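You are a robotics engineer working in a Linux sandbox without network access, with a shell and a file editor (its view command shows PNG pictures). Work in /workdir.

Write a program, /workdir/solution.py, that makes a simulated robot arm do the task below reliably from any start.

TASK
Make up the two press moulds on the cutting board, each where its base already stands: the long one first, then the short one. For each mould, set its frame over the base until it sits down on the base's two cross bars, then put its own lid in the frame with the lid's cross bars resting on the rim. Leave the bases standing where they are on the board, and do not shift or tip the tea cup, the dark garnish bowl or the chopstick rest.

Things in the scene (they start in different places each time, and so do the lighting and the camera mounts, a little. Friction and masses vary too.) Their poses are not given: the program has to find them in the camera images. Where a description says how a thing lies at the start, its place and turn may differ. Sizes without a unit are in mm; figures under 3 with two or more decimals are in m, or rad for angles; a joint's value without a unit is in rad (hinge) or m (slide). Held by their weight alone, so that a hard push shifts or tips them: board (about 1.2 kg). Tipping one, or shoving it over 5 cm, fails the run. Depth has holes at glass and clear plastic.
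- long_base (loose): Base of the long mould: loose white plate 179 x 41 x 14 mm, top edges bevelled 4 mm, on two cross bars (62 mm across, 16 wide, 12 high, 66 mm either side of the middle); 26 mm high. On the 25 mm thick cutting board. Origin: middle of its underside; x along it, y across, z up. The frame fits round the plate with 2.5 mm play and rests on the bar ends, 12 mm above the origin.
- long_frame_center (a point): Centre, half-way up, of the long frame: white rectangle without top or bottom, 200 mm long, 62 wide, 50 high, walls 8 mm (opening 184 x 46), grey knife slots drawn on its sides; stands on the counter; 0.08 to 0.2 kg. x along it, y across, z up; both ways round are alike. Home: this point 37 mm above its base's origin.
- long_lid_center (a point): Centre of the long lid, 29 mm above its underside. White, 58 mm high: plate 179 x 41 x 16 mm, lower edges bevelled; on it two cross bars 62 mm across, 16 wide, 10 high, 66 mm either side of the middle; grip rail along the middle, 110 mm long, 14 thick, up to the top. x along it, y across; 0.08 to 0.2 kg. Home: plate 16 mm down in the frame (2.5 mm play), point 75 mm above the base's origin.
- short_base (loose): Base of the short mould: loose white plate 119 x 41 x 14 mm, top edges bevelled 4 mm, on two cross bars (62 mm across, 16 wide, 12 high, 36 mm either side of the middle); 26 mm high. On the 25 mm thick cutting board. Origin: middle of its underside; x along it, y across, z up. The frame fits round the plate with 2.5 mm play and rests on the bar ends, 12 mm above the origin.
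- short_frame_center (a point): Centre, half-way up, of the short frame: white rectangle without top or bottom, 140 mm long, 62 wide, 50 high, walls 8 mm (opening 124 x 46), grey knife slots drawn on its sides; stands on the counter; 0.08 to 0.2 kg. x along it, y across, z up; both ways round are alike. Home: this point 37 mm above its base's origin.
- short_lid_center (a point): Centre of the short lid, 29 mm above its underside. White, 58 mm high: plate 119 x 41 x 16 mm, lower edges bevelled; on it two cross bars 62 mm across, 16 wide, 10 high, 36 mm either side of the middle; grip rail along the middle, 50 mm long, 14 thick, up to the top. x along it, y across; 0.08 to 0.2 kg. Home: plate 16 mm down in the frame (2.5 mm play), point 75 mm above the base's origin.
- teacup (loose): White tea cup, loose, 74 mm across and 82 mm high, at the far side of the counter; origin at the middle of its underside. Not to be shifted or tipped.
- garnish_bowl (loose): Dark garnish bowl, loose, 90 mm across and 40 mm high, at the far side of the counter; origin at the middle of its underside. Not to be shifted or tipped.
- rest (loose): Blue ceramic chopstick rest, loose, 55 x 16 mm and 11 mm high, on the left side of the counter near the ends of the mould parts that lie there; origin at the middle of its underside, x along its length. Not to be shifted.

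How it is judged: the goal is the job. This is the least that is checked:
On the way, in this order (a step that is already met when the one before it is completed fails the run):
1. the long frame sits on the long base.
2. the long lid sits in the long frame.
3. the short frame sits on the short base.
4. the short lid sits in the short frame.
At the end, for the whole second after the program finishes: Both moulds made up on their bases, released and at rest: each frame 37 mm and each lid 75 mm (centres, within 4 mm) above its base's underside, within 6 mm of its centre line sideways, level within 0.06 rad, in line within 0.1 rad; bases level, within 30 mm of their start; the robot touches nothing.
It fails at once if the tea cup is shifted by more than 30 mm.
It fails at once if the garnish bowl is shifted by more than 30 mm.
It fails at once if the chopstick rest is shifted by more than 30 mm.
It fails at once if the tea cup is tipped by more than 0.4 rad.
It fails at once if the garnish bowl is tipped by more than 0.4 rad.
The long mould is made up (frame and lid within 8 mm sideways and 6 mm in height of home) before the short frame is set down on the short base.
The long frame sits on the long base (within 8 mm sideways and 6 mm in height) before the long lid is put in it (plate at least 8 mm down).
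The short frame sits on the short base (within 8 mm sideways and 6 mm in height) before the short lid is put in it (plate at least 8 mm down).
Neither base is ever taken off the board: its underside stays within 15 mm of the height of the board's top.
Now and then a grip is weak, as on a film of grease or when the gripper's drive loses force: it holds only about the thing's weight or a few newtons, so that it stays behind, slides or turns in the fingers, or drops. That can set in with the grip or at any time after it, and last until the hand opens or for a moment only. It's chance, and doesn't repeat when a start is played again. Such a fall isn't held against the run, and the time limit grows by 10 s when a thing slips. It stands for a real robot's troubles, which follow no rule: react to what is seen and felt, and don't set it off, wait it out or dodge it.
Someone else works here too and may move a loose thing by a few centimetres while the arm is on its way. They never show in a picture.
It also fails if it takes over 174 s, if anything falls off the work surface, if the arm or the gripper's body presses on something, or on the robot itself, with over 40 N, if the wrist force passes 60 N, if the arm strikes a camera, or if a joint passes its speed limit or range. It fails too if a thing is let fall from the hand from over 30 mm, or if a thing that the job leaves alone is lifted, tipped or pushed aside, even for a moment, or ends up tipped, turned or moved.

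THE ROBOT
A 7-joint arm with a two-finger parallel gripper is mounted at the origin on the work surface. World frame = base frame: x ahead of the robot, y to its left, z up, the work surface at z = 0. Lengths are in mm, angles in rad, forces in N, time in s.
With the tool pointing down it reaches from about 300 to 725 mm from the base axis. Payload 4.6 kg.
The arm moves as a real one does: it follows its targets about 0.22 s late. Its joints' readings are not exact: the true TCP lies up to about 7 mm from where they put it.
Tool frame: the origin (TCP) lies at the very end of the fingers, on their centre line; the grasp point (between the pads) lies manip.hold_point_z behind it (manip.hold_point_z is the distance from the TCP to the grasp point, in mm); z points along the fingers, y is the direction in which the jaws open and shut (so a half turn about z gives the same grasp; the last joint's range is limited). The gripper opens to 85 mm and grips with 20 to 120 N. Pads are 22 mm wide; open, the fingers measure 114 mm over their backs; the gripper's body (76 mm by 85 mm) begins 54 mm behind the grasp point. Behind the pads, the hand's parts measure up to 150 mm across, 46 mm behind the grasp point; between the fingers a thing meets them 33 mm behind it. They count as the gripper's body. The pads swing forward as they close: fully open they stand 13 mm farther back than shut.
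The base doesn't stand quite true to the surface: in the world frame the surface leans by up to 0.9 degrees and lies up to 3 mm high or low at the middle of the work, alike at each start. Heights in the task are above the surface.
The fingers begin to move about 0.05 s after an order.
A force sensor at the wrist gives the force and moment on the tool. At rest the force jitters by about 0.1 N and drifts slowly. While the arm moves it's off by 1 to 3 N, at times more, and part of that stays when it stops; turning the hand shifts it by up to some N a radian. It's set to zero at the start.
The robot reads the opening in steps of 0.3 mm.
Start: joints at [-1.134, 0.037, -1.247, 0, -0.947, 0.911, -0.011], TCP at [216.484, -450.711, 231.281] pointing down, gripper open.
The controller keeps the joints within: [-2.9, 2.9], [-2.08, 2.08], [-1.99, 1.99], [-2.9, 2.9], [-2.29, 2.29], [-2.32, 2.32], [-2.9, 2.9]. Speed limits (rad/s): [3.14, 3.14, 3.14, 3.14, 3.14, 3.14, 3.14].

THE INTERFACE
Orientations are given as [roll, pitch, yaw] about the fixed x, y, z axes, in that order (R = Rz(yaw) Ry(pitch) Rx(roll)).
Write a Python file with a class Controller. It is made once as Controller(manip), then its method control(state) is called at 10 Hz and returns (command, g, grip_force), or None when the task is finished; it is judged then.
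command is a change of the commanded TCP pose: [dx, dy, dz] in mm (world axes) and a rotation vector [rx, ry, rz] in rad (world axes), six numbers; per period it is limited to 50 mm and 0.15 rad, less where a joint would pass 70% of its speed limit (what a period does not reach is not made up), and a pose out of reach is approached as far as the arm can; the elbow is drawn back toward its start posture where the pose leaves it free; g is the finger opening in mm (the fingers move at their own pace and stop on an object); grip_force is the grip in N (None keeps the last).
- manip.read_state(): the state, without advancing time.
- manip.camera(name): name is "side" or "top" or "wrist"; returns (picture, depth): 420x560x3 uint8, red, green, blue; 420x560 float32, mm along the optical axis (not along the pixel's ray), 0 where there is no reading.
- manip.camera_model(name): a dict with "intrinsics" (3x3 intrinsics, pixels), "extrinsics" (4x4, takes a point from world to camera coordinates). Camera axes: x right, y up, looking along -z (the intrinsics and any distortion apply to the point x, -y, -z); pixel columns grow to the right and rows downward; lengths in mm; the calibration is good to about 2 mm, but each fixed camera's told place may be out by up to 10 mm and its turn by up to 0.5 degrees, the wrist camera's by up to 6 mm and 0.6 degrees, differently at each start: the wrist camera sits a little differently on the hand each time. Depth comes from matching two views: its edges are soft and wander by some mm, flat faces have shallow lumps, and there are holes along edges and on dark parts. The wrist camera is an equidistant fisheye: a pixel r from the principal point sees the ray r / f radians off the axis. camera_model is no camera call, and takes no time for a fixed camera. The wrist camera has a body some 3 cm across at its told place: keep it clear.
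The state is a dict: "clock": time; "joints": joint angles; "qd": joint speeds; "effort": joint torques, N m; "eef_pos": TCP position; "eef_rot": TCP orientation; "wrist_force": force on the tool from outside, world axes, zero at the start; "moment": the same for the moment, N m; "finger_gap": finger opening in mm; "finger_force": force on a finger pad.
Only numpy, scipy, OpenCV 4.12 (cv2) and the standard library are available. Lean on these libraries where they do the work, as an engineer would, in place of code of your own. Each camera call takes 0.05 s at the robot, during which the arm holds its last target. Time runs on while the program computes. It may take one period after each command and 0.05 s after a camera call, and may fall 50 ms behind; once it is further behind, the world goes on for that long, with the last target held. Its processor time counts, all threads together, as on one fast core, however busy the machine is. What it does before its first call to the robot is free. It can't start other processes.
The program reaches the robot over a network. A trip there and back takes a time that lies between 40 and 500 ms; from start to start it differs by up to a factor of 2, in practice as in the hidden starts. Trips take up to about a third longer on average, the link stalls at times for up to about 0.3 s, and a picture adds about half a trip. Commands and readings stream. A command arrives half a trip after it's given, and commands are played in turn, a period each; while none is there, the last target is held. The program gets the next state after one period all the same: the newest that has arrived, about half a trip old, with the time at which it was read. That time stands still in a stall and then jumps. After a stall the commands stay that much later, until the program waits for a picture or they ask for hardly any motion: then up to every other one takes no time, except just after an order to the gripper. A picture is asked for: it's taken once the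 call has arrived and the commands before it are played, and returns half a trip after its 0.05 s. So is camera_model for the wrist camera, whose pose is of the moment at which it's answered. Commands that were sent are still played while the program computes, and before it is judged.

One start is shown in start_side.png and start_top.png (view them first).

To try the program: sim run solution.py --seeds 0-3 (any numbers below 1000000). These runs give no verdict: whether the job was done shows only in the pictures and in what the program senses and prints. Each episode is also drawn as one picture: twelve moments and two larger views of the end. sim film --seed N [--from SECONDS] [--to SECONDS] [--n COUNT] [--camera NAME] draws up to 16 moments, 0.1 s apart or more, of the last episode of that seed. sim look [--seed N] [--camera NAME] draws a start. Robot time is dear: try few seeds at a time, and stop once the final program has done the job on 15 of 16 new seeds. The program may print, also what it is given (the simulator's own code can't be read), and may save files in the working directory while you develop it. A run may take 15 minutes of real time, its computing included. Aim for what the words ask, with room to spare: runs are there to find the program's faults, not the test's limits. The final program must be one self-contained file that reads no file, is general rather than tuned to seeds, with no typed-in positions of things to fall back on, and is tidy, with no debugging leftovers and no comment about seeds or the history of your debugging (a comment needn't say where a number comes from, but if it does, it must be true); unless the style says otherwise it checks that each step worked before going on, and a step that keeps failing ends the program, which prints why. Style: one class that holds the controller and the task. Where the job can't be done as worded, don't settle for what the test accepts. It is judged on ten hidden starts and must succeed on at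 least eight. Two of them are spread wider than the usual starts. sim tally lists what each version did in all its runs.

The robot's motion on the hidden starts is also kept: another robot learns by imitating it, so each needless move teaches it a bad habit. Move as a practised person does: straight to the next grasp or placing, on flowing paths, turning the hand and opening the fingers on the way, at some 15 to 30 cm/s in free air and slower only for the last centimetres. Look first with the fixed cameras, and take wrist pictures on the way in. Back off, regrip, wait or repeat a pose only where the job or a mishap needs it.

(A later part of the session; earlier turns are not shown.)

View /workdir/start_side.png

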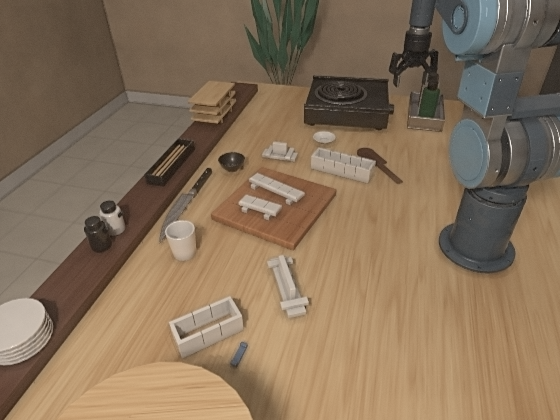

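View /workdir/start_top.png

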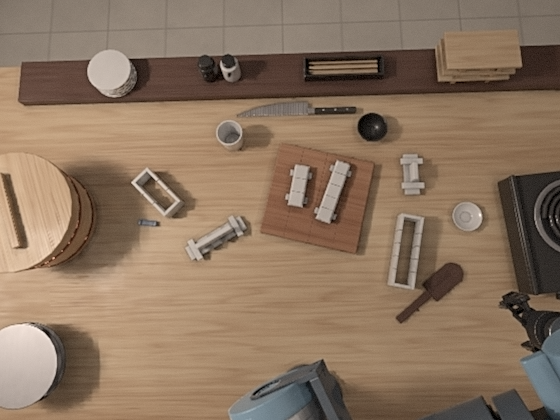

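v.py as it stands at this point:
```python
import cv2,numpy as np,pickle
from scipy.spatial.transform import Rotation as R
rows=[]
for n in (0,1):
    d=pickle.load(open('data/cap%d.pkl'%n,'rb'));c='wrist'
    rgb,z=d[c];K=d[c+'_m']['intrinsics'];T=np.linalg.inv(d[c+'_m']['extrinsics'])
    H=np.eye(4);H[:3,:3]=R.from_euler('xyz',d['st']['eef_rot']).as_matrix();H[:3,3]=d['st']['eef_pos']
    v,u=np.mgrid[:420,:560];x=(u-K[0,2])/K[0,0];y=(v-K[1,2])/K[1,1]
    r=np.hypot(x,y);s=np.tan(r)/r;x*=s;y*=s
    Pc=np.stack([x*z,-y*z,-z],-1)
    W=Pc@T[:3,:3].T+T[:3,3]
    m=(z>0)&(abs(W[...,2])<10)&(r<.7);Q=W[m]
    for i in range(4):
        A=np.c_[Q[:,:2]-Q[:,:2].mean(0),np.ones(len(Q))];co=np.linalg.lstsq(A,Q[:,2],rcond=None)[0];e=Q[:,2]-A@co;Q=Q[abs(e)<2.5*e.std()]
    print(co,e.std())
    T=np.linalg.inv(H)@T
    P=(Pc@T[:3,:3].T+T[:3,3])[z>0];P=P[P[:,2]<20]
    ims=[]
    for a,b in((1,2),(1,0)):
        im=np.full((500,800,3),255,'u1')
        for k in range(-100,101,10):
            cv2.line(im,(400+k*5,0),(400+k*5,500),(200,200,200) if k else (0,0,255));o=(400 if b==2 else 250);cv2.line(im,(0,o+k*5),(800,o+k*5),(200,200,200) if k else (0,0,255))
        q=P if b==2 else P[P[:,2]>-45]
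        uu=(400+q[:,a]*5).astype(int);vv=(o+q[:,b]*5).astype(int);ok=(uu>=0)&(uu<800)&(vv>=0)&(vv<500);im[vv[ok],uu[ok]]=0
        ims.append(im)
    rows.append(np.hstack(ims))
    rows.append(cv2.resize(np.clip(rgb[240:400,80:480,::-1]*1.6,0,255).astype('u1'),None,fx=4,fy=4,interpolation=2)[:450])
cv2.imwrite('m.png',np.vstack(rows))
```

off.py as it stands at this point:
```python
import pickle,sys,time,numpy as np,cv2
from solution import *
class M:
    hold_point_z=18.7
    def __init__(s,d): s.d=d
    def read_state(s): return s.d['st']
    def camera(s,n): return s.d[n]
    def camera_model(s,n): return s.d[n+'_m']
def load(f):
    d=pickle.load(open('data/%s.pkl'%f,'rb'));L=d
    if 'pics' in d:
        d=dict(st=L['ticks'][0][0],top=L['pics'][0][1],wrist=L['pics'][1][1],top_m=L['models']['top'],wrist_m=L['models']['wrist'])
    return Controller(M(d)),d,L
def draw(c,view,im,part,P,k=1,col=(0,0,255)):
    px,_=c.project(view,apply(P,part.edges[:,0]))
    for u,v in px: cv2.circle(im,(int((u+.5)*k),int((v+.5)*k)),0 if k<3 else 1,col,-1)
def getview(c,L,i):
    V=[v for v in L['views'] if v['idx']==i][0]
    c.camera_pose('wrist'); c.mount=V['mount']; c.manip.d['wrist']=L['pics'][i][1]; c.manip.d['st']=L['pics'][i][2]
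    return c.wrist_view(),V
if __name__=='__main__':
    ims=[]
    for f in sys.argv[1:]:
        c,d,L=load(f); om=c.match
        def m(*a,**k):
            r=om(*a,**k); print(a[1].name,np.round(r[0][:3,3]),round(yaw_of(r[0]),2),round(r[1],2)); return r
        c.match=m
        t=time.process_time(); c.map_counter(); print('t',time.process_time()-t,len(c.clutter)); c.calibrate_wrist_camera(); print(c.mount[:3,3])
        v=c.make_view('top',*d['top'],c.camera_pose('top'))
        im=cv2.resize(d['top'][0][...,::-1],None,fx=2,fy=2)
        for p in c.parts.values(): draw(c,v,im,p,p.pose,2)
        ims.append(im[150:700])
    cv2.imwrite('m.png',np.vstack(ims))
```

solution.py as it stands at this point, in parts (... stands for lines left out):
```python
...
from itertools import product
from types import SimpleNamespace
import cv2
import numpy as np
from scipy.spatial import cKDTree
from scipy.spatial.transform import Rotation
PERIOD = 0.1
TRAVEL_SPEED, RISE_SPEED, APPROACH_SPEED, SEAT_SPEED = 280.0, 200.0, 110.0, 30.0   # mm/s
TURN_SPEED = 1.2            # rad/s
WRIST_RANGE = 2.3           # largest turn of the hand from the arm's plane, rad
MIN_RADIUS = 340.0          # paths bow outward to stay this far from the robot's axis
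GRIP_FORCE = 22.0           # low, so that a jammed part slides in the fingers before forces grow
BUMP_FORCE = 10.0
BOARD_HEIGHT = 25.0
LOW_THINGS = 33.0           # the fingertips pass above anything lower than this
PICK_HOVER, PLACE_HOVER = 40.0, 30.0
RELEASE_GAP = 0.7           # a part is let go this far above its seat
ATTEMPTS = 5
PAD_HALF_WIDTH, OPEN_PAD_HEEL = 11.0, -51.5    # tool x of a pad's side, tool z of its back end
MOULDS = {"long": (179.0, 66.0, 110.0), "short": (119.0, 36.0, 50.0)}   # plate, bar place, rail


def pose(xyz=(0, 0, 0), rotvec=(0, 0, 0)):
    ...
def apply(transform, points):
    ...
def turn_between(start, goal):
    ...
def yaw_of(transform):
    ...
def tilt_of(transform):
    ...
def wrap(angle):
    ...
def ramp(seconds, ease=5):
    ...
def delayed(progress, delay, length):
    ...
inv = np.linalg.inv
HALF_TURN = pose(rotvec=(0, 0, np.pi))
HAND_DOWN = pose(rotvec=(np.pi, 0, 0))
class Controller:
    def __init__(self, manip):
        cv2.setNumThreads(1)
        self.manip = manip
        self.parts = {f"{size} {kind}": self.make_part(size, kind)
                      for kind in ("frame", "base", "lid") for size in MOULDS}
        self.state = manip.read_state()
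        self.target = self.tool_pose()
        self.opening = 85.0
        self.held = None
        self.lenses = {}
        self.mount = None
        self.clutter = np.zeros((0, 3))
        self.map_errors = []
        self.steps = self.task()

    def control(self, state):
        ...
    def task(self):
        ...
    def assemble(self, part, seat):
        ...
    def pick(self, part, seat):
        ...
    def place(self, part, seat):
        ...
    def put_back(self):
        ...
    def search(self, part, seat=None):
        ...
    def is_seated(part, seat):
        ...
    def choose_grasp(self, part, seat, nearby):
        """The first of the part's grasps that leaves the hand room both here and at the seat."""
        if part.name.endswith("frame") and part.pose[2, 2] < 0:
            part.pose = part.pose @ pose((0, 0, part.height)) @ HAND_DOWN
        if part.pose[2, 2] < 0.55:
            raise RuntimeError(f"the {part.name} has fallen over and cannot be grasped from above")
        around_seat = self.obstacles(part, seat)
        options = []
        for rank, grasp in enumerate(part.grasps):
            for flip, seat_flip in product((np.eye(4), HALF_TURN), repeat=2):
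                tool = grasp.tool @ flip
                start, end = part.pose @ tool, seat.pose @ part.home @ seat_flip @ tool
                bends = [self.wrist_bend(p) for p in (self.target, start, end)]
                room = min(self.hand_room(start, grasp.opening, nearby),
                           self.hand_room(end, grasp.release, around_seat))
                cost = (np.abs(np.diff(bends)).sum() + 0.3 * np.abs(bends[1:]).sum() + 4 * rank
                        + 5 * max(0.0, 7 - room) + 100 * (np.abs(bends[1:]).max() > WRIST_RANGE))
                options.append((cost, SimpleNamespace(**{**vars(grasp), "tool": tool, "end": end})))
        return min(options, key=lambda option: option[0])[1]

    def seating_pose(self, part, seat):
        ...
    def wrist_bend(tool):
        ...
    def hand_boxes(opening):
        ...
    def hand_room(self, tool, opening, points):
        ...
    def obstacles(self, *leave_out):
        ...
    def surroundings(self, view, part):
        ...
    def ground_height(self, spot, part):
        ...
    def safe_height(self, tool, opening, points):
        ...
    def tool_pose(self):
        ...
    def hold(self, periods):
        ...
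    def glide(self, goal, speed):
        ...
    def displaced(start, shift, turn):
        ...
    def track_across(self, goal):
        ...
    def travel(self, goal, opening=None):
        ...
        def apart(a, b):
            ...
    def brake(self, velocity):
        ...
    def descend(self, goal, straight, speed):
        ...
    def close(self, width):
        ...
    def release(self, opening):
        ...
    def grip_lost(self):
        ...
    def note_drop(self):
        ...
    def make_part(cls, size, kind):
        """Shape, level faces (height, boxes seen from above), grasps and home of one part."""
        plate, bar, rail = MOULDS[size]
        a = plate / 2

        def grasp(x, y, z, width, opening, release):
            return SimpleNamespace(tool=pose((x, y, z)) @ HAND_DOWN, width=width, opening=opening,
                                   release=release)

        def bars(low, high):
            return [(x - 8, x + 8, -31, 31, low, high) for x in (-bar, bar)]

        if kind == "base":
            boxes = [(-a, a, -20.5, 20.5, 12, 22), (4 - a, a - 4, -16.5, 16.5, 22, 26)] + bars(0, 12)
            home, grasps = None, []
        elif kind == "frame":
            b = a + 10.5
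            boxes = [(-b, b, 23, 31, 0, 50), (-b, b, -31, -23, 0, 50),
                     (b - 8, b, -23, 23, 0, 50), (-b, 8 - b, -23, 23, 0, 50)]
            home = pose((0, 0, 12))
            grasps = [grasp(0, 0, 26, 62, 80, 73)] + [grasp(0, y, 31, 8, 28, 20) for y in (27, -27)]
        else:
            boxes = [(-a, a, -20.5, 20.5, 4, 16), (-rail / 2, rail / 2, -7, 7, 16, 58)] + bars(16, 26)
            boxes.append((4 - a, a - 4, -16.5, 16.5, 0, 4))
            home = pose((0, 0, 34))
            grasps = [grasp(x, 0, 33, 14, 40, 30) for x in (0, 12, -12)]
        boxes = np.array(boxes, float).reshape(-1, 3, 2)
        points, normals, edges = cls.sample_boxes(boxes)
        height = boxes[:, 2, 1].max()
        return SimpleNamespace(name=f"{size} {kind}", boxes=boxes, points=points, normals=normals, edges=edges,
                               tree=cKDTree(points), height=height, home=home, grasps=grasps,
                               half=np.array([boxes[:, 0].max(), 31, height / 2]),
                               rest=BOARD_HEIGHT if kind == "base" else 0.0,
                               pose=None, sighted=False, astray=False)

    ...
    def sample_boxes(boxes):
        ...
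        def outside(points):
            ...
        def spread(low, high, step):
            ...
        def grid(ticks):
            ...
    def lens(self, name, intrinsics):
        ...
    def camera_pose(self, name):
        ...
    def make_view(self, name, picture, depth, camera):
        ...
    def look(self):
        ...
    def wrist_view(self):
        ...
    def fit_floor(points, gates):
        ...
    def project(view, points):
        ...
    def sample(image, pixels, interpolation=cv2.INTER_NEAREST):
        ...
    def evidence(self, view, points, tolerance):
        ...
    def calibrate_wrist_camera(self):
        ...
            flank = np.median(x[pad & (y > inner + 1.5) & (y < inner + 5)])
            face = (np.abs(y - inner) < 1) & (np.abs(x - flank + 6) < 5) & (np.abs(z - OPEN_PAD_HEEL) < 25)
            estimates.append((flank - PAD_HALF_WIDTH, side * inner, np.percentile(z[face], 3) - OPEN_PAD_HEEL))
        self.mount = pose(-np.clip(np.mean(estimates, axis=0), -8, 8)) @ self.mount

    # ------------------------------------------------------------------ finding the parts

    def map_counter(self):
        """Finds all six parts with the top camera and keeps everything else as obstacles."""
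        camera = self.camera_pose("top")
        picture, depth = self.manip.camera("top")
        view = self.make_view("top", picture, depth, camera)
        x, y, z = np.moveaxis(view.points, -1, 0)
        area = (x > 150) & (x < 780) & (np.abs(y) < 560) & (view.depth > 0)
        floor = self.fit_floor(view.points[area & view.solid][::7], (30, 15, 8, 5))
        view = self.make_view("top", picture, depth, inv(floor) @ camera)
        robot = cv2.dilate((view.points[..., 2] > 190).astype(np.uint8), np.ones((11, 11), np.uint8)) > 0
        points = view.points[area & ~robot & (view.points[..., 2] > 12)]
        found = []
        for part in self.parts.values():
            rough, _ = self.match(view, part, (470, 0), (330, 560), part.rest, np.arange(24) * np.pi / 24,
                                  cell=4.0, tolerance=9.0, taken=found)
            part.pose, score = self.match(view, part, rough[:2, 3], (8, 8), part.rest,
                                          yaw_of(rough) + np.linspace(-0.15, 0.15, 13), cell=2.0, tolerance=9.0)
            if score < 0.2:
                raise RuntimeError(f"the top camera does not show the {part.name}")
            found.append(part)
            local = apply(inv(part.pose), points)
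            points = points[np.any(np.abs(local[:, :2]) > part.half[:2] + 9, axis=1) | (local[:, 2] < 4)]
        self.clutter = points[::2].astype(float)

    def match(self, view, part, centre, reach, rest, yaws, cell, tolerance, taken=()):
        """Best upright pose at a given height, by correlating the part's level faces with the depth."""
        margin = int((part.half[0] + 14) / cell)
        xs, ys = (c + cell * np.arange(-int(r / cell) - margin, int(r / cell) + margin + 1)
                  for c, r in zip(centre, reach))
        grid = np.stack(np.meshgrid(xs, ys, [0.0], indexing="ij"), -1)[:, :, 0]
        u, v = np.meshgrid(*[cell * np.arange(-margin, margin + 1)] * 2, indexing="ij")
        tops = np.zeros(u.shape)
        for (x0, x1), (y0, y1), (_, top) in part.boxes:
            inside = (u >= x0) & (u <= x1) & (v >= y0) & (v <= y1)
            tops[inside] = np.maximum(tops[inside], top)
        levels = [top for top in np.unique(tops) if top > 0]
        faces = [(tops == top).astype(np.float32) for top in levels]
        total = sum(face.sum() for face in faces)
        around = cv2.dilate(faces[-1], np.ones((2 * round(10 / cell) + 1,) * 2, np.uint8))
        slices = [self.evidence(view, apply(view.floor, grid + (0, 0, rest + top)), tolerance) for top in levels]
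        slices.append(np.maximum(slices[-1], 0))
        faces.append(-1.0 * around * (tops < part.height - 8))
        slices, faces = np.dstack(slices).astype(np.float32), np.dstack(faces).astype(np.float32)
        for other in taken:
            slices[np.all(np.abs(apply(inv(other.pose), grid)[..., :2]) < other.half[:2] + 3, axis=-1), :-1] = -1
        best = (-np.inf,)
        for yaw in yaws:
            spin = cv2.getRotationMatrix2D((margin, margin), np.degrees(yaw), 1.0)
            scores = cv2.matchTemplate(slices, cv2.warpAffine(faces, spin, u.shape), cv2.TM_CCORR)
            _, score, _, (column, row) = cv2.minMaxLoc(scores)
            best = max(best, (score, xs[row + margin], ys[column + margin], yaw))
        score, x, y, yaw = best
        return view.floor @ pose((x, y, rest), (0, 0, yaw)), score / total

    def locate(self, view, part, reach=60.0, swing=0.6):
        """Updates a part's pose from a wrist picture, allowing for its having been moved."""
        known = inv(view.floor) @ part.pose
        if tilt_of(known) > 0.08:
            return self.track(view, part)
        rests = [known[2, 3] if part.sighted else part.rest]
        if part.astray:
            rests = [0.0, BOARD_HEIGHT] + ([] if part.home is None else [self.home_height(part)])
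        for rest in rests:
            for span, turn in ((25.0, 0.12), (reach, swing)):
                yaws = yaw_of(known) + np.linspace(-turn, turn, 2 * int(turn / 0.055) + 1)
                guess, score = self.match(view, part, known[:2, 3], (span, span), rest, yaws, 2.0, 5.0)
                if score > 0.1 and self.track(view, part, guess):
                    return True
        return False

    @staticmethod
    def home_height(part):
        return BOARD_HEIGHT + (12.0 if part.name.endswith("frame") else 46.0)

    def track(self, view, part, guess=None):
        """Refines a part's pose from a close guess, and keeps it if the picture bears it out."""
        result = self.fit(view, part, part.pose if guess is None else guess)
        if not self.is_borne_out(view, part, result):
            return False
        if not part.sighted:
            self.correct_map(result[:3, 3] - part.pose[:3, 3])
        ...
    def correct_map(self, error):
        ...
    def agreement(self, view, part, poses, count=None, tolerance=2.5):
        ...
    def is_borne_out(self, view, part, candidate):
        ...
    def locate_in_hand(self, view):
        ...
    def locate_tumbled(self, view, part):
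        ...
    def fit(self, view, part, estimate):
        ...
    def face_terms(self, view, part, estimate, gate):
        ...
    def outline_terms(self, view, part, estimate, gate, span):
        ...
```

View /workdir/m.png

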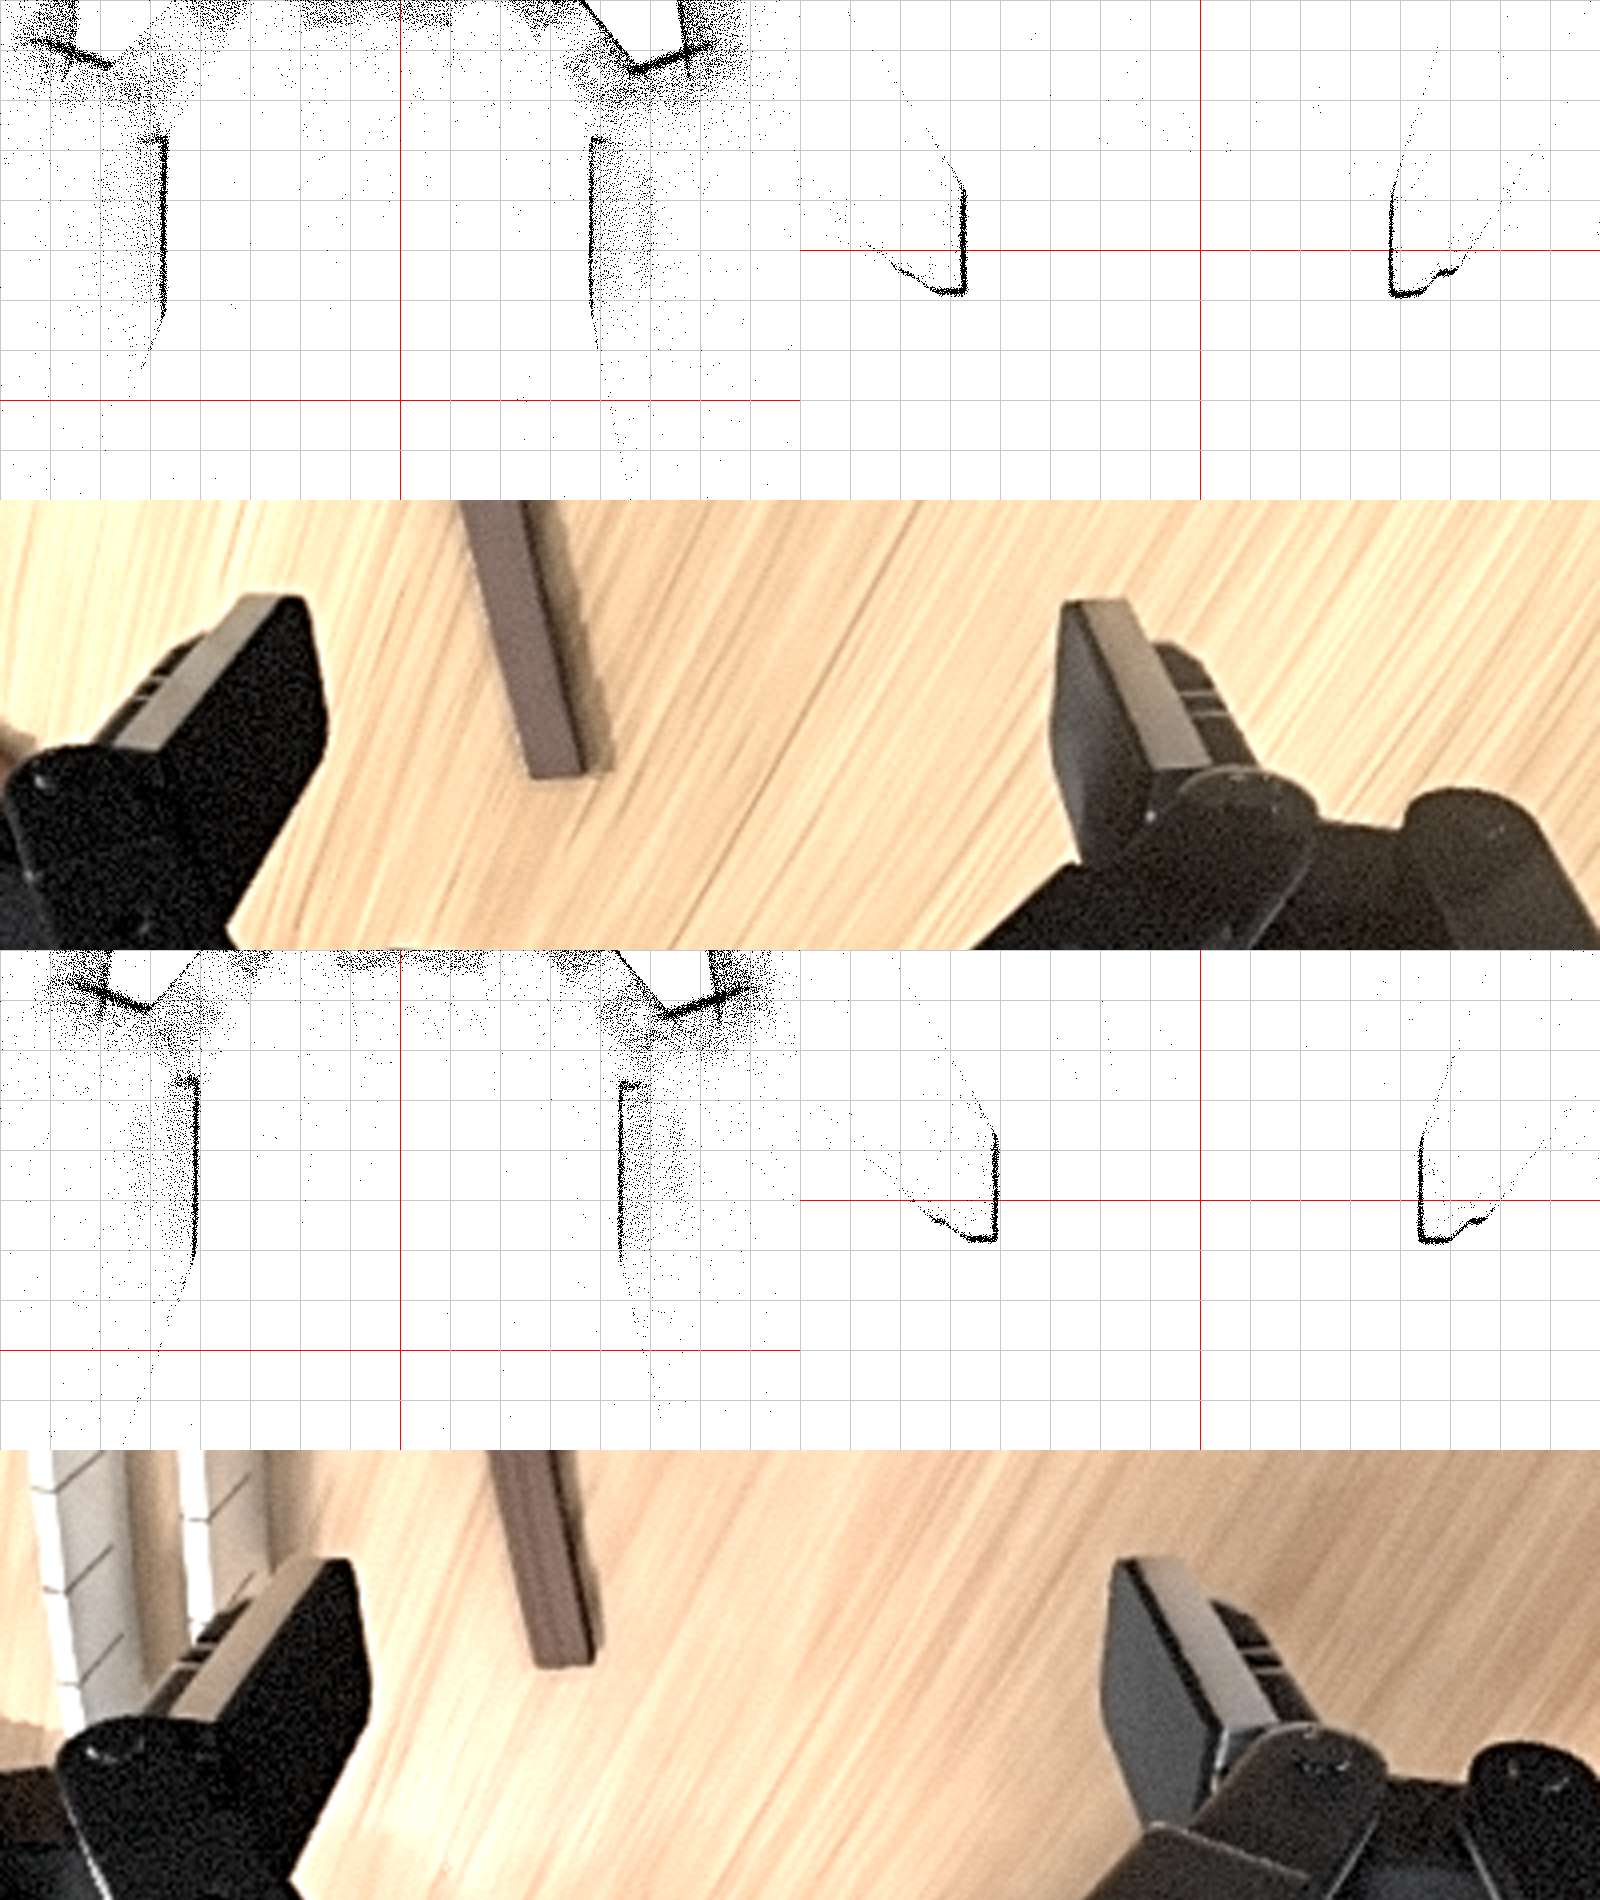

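```bash
cd /workdir; cat > ed.py <<'E'
s=open('solution.py').read()
a=s.index('    def map_counter'); b=s.index('    def locate(self')
s=s[:a]+'''    def map_counter(self):
        """Finds all six parts with the top camera and keeps everything else as obstacles."""
        camera = self.camera_pose("top")
        view = self.make_view("top", *self.manip.camera("top"), camera)
        x, y, z = np.moveaxis(view.points, -1, 0)
        robot = cv2.dilate((z > 190).astype(np.uint8), np.ones((11, 11), np.uint8)) > 0
        (x0, x1), (y0, y1) = WORK_AREA
        points = view.points[(x > x0) & (x < x1) & (y > y0) & (y < y1) & (view.depth > 0) & ~robot]
        points = apply(inv(self.fit_floor(points[::11], (30, 15, 8, 5))), points)

        cell = 4.0
        bins = [np.arange(low, high, cell) for low, high in WORK_AREA]
        total, count = (cv2.GaussianBlur(np.histogram2d(*points[:, :2].T, bins, weights=weights)[0], (5, 5), 0.7)
                        for weights in (points[:, 2], None))
        heights = (total / np.maximum(count, 1e-3)).astype(np.float32)
        disc = cv2.getStructuringElement(cv2.MORPH_ELLIPSE, (21, 21))
        on_board = cv2.morphologyEx((heights > BOARD_HEIGHT / 2).astype(np.uint8), cv2.MORPH_OPEN, disc)
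        corner = np.array([x0, y0]) + cell / 2

        points = points[points[:, 2] > 12]
        for part in self.parts.values():
            relief = np.maximum(heights - BOARD_HEIGHT, 0) * on_board if part.rest else heights * (1 - on_board)
            tops = self.plan_view(part, cell)
            shape = cv2.GaussianBlur(tops, (0, 0), 1.0) * (0.85 if part.kind == "frame" else 1.0)
            outline = cv2.dilate((tops > 0).astype(np.float32), np.ones((5, 5), np.uint8))
            maps, template = [relief, relief ** 2], [2 * shape * outline, -outline]
            _, index, yaw = self.correlate(maps, template, np.arange(20) * np.pi / 20)
            low = np.maximum(index - len(tops) // 2 - 3, 0)
            window = tuple(slice(start, start + len(tops) + 6) for start in low)
            score, index, yaw = self.correlate([m[window] for m in maps], template, yaw + np.linspace(-0.12, 0.12, 9))
            score /= (shape ** 2).sum()
            if score < 0.55:
                raise RuntimeError(f"the top camera does not show the {part.name}")
            part.pose = pose((*(corner + cell * (low + index)), part.rest), (0, 0, yaw))
            local = apply(inv(part.pose), points)
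            own = np.all(np.abs(local[:, :2]) < part.half[:2] + 9, axis=1) & (local[:, 2] > 4)
            cells = np.minimum((points[own, :2] - (x0, y0)) / cell, np.array(heights.shape) - 1).astype(int)
            heights[tuple(cells.T)] = part.rest
            points = points[~own]
        self.clutter = points[::2]

    @staticmethod
    def plan_view(part, cell):
        """Heights of the part seen from above, on a square grid centred on it."""
        margin = int((part.half[0] + 14) / cell)
        u, v = np.meshgrid(*[cell * np.arange(-margin, margin + 1)] * 2, indexing="ij")
        return np.max([top * ((u >= x0) & (u <= x1) & (v >= y0) & (v <= y1))
                       for (x0, x1), (y0, y1), (_, top) in part.boxes], axis=0).astype(np.float32)

    @staticmethod
    def correlate(maps, template, yaws):
        """Score, grid cell and yaw at which the template's layers best match those of the maps."""
        size = len(template[0])
        maps, best = [layer.astype(np.float32) for layer in maps], (-np.inf,)
        for yaw in yaws:
            spin = cv2.getRotationMatrix2D((size // 2, size // 2), np.degrees(yaw), 1.0)
            scores = sum(cv2.matchTemplate(layer, cv2.warpAffine(shape.astype(np.float32), spin, (size, size)),
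                                           cv2.TM_CCORR) for layer, shape in zip(maps, template))
            _, score, _, (column, row) = cv2.minMaxLoc(scores)
            best = max(best, (score, row, column, yaw))
        return best[0], np.array(best[1:3]) + size // 2, best[3]

    def match(self, view, part, centre, reach, rest, yaws):
        """Best upright pose at a given height, by matching the part's level faces with the depth."""
        cell = 2.0
        tops = self.plan_view(part, cell)
        steps = cell * np.arange(-int(reach / cell) - len(tops) // 2, int(reach / cell) + len(tops) // 2 + 1)
        grid = np.stack(np.meshgrid(centre[0] + steps, centre[1] + steps, [rest], indexing="ij"), -1)[:, :, 0]
        levels = np.unique(tops)[1:]
        faces = [(tops == top).astype(np.float32) for top in levels]
        slices = [self.evidence(view, apply(view.floor, grid + (0, 0, top)), 5.0) for top in levels]
        around = cv2.dilate(faces[-1], np.ones((11, 11), np.uint8)) * (tops < part.height - 8)
        score, index, yaw = self.correlate(slices + [slices[-1] > 0], faces + [-around], yaws)
        return view.floor @ pose(grid[tuple(index)], (0, 0, yaw)), score / np.sum(faces)

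'''+s[b:]
s=s.replace("(span, span), rest, yaws, 2.0, 5.0)","span, rest, yaws)")
s=s.replace('name=f"{size} {kind}", boxes','name=f"{size} {kind}", kind=kind, boxes').replace('part.name.endswith("frame")','part.kind == "frame"')
s=s.replace("BOARD_HEIGHT = 25.0\n","BOARD_HEIGHT = 25.0\nWORK_AREA = ((110.0, 830.0), (-640.0, 640.0))   # x and y ranges: the arm's reach and a part's length\n")
open('solution.py','w').write(s)
s=open('off.py').read()
s=s.replace("om=c.match","om=c.correlate").replace("print(a[1].name,np.round(r[0][:3,3]),round(yaw_of(r[0]),2),round(r[1],2))","print(r,r[0]/(a[1][0]**2/4).sum())").replace("c.match=m","c.correlate=m")
open('off.py','w').write(s)
E
python3 ed.py; OPENBLAS_NUM_THREADS=1 python3 off.py cap0 cap1
```

View /workdir/m.png

```text
(116635.875, array([ 64, 254]), np.float64(0.3141592653589793)) 0.43522468
(121334.75, array([31, 31]), np.float64(0.34415926535897934)) 0.45275843
Traceback (most recent call last):
  File "/workdir/off.py", line 28, in <module>
    t=time.process_time(); c.map_counter(); print('t',time.process_time()-t,len(c.clutter)); c.calibrate_wrist_camera(); print(c.mount[:3,3])
                           ~~~~~~~~~~~~~^^
  File "/workdir/solution.py", line 638, in map_counter
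    raise RuntimeError(f"the top camera does not show the {part.name}")
RuntimeError: the top camera does not show the long frame
```

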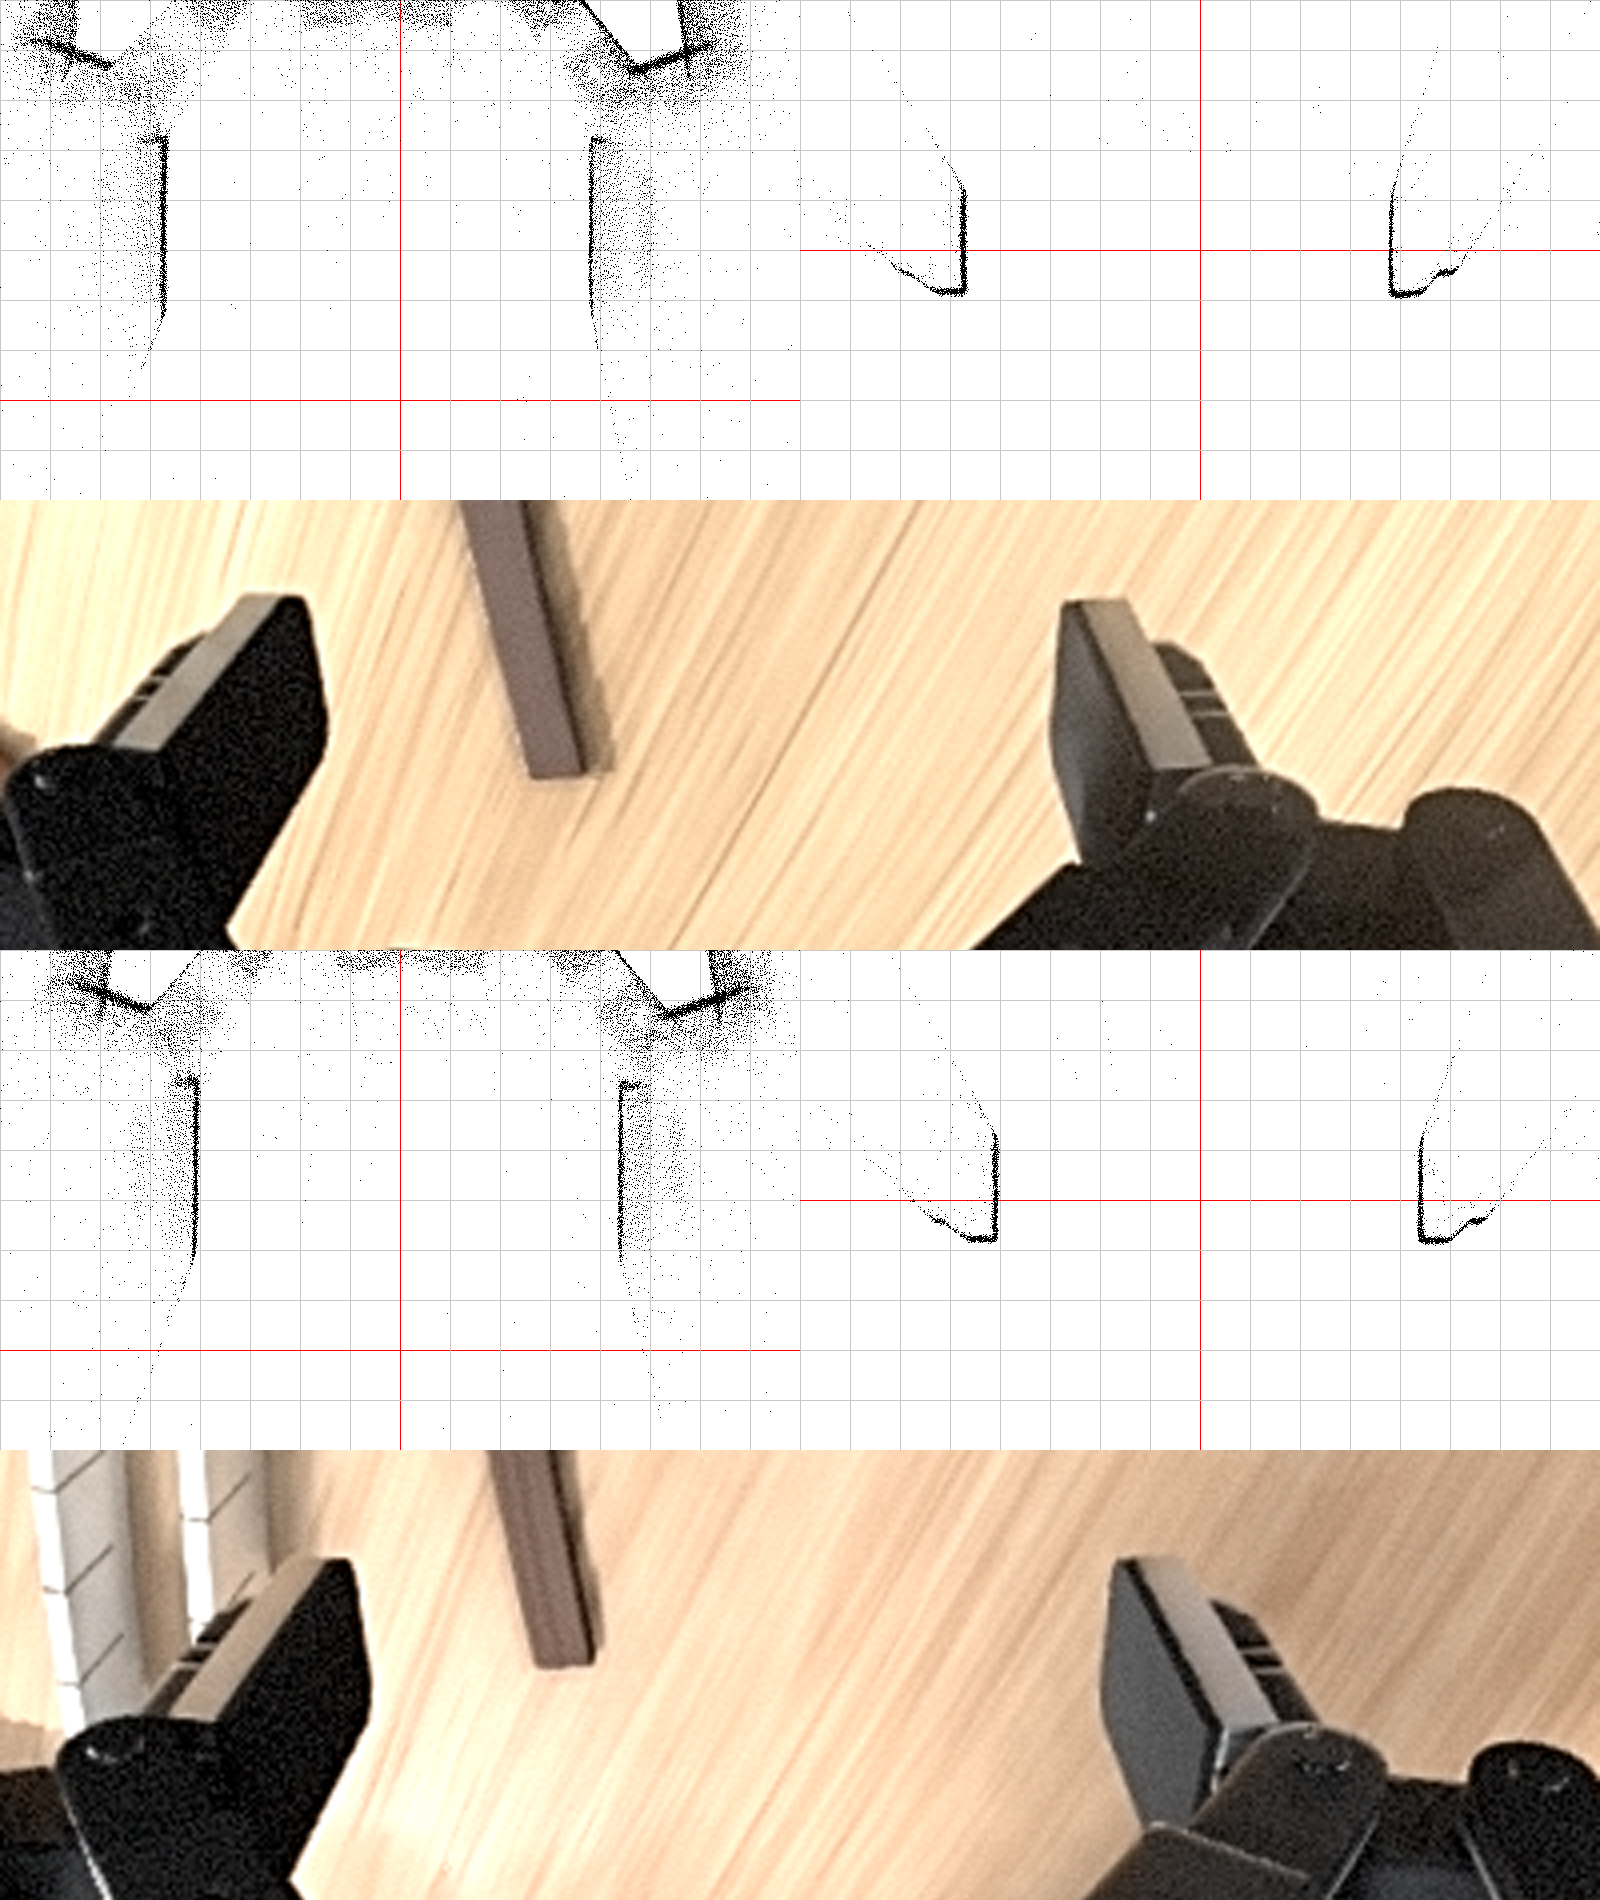

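```bash
cd /workdir; cat > v.py <<'E'
from off import *
ims=[]
for f in ('cap0','cap1'):
    c,d,L=load(f); om=c.correlate; got=[]
    def m(*a): got.append(a); return om(*a)
    c.correlate=m
    try: c.map_counter()
    except RuntimeError as e: print(e)
    h=got[0][0][0].copy(); t=got[0][1][0]/2; h[:len(t),:len(t)]=t
    ims.append(cv2.resize(cv2.applyColorMap(np.clip(h*4,0,255).astype('u1'),cv2.COLORMAP_TURBO),None,fx=3,fy=3,interpolation=0))
cv2.imwrite('h.png',np.vstack(ims))
E
python3 v.py
```

View /workdir/h.png

```text
the top camera does not show the long frame
the top camera does not show the short frame
```

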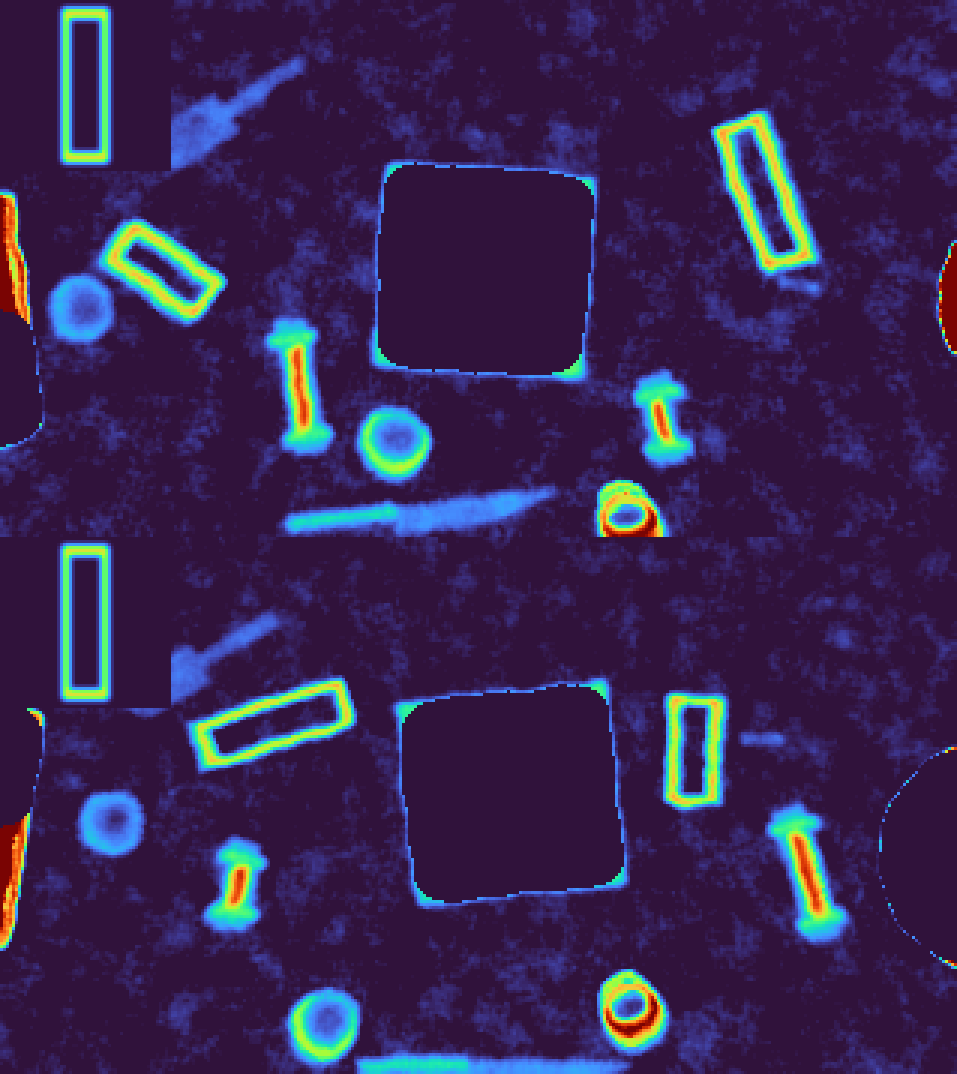

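```bash
cd /workdir; cat > ed.py <<'E'
s=open('solution.py').read()
a=s.index('        disc = cv2.getS'); b=s.index('        corner = np')
s=s[:a]+s[b:]
s=s.replace("np.maximum(heights - BOARD_HEIGHT, 0) * on_board if part.rest else heights * (1 - on_board)","np.maximum(heights - part.rest, 0)")
s=s.replace('''            tops = self.plan_view(part, cell)
            shape = cv2.GaussianBlur(tops, (0, 0), 1.0) * (0.85 if part.kind == "frame" else 1.0)
            outline = cv2.dilate((tops > 0).astype(np.float32), np.ones((5, 5), np.uint8))
''','''            tops = self.plan_view(part, cell, grow=2.5)
            shape = cv2.GaussianBlur(tops, (0, 0), 1.2)
            outline = cv2.dilate((tops > 0).astype(np.float32), np.ones((3, 3), np.uint8))
            outline[np.ix_(outline.any(1), outline[len(outline) // 2 - 9] + outline[len(outline) // 2] > 0)] = 1
''').replace('''            outline[np.ix_(outline.any(1), outline[len(outline) // 2 - 9] + outline[len(outline) // 2] > 0)] = 1
''','''            outline = np.outer(outline.max(1), outline.max(0))
''')
s=s.replace("def plan_view(part, cell):","def plan_view(part, cell, grow=0.0):").replace("((u >= x0) & (u <= x1) & (v >= y0) & (v <= y1))","((u > x0 - grow) & (u < x1 + grow) & (v > y0 - grow) & (v < y1 + grow))")
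s=s.replace('for kind in ("frame", "base", "lid") for','for kind in ("base", "frame", "lid") for')
open('solution.py','w').write(s)
s=open('off.py').read()
s=s.replace("print(r,r[0]/(a[1][0]**2/4).sum())","len(a[2])==9 and print(round(r[0]/(a[1][0]**2/4).sum(),2),end=' ')")
open('off.py','w').write(s)
E
python3 ed.py; rm m.png; OPENBLAS_NUM_THREADS=1 python3 off.py cap0 cap1
```

View /workdir/m.png

```text
0.98 0.97 0.92 0.91 0.95 0.95 t 0.21189891300000002 6595
[  73.01049355   14.21065678 -141.70986491]
0.97 0.96 0.91 0.91 0.97 0.97 t 0.21125065600000004 9038
[  73.62304597    8.34628139 -140.38307458]
```

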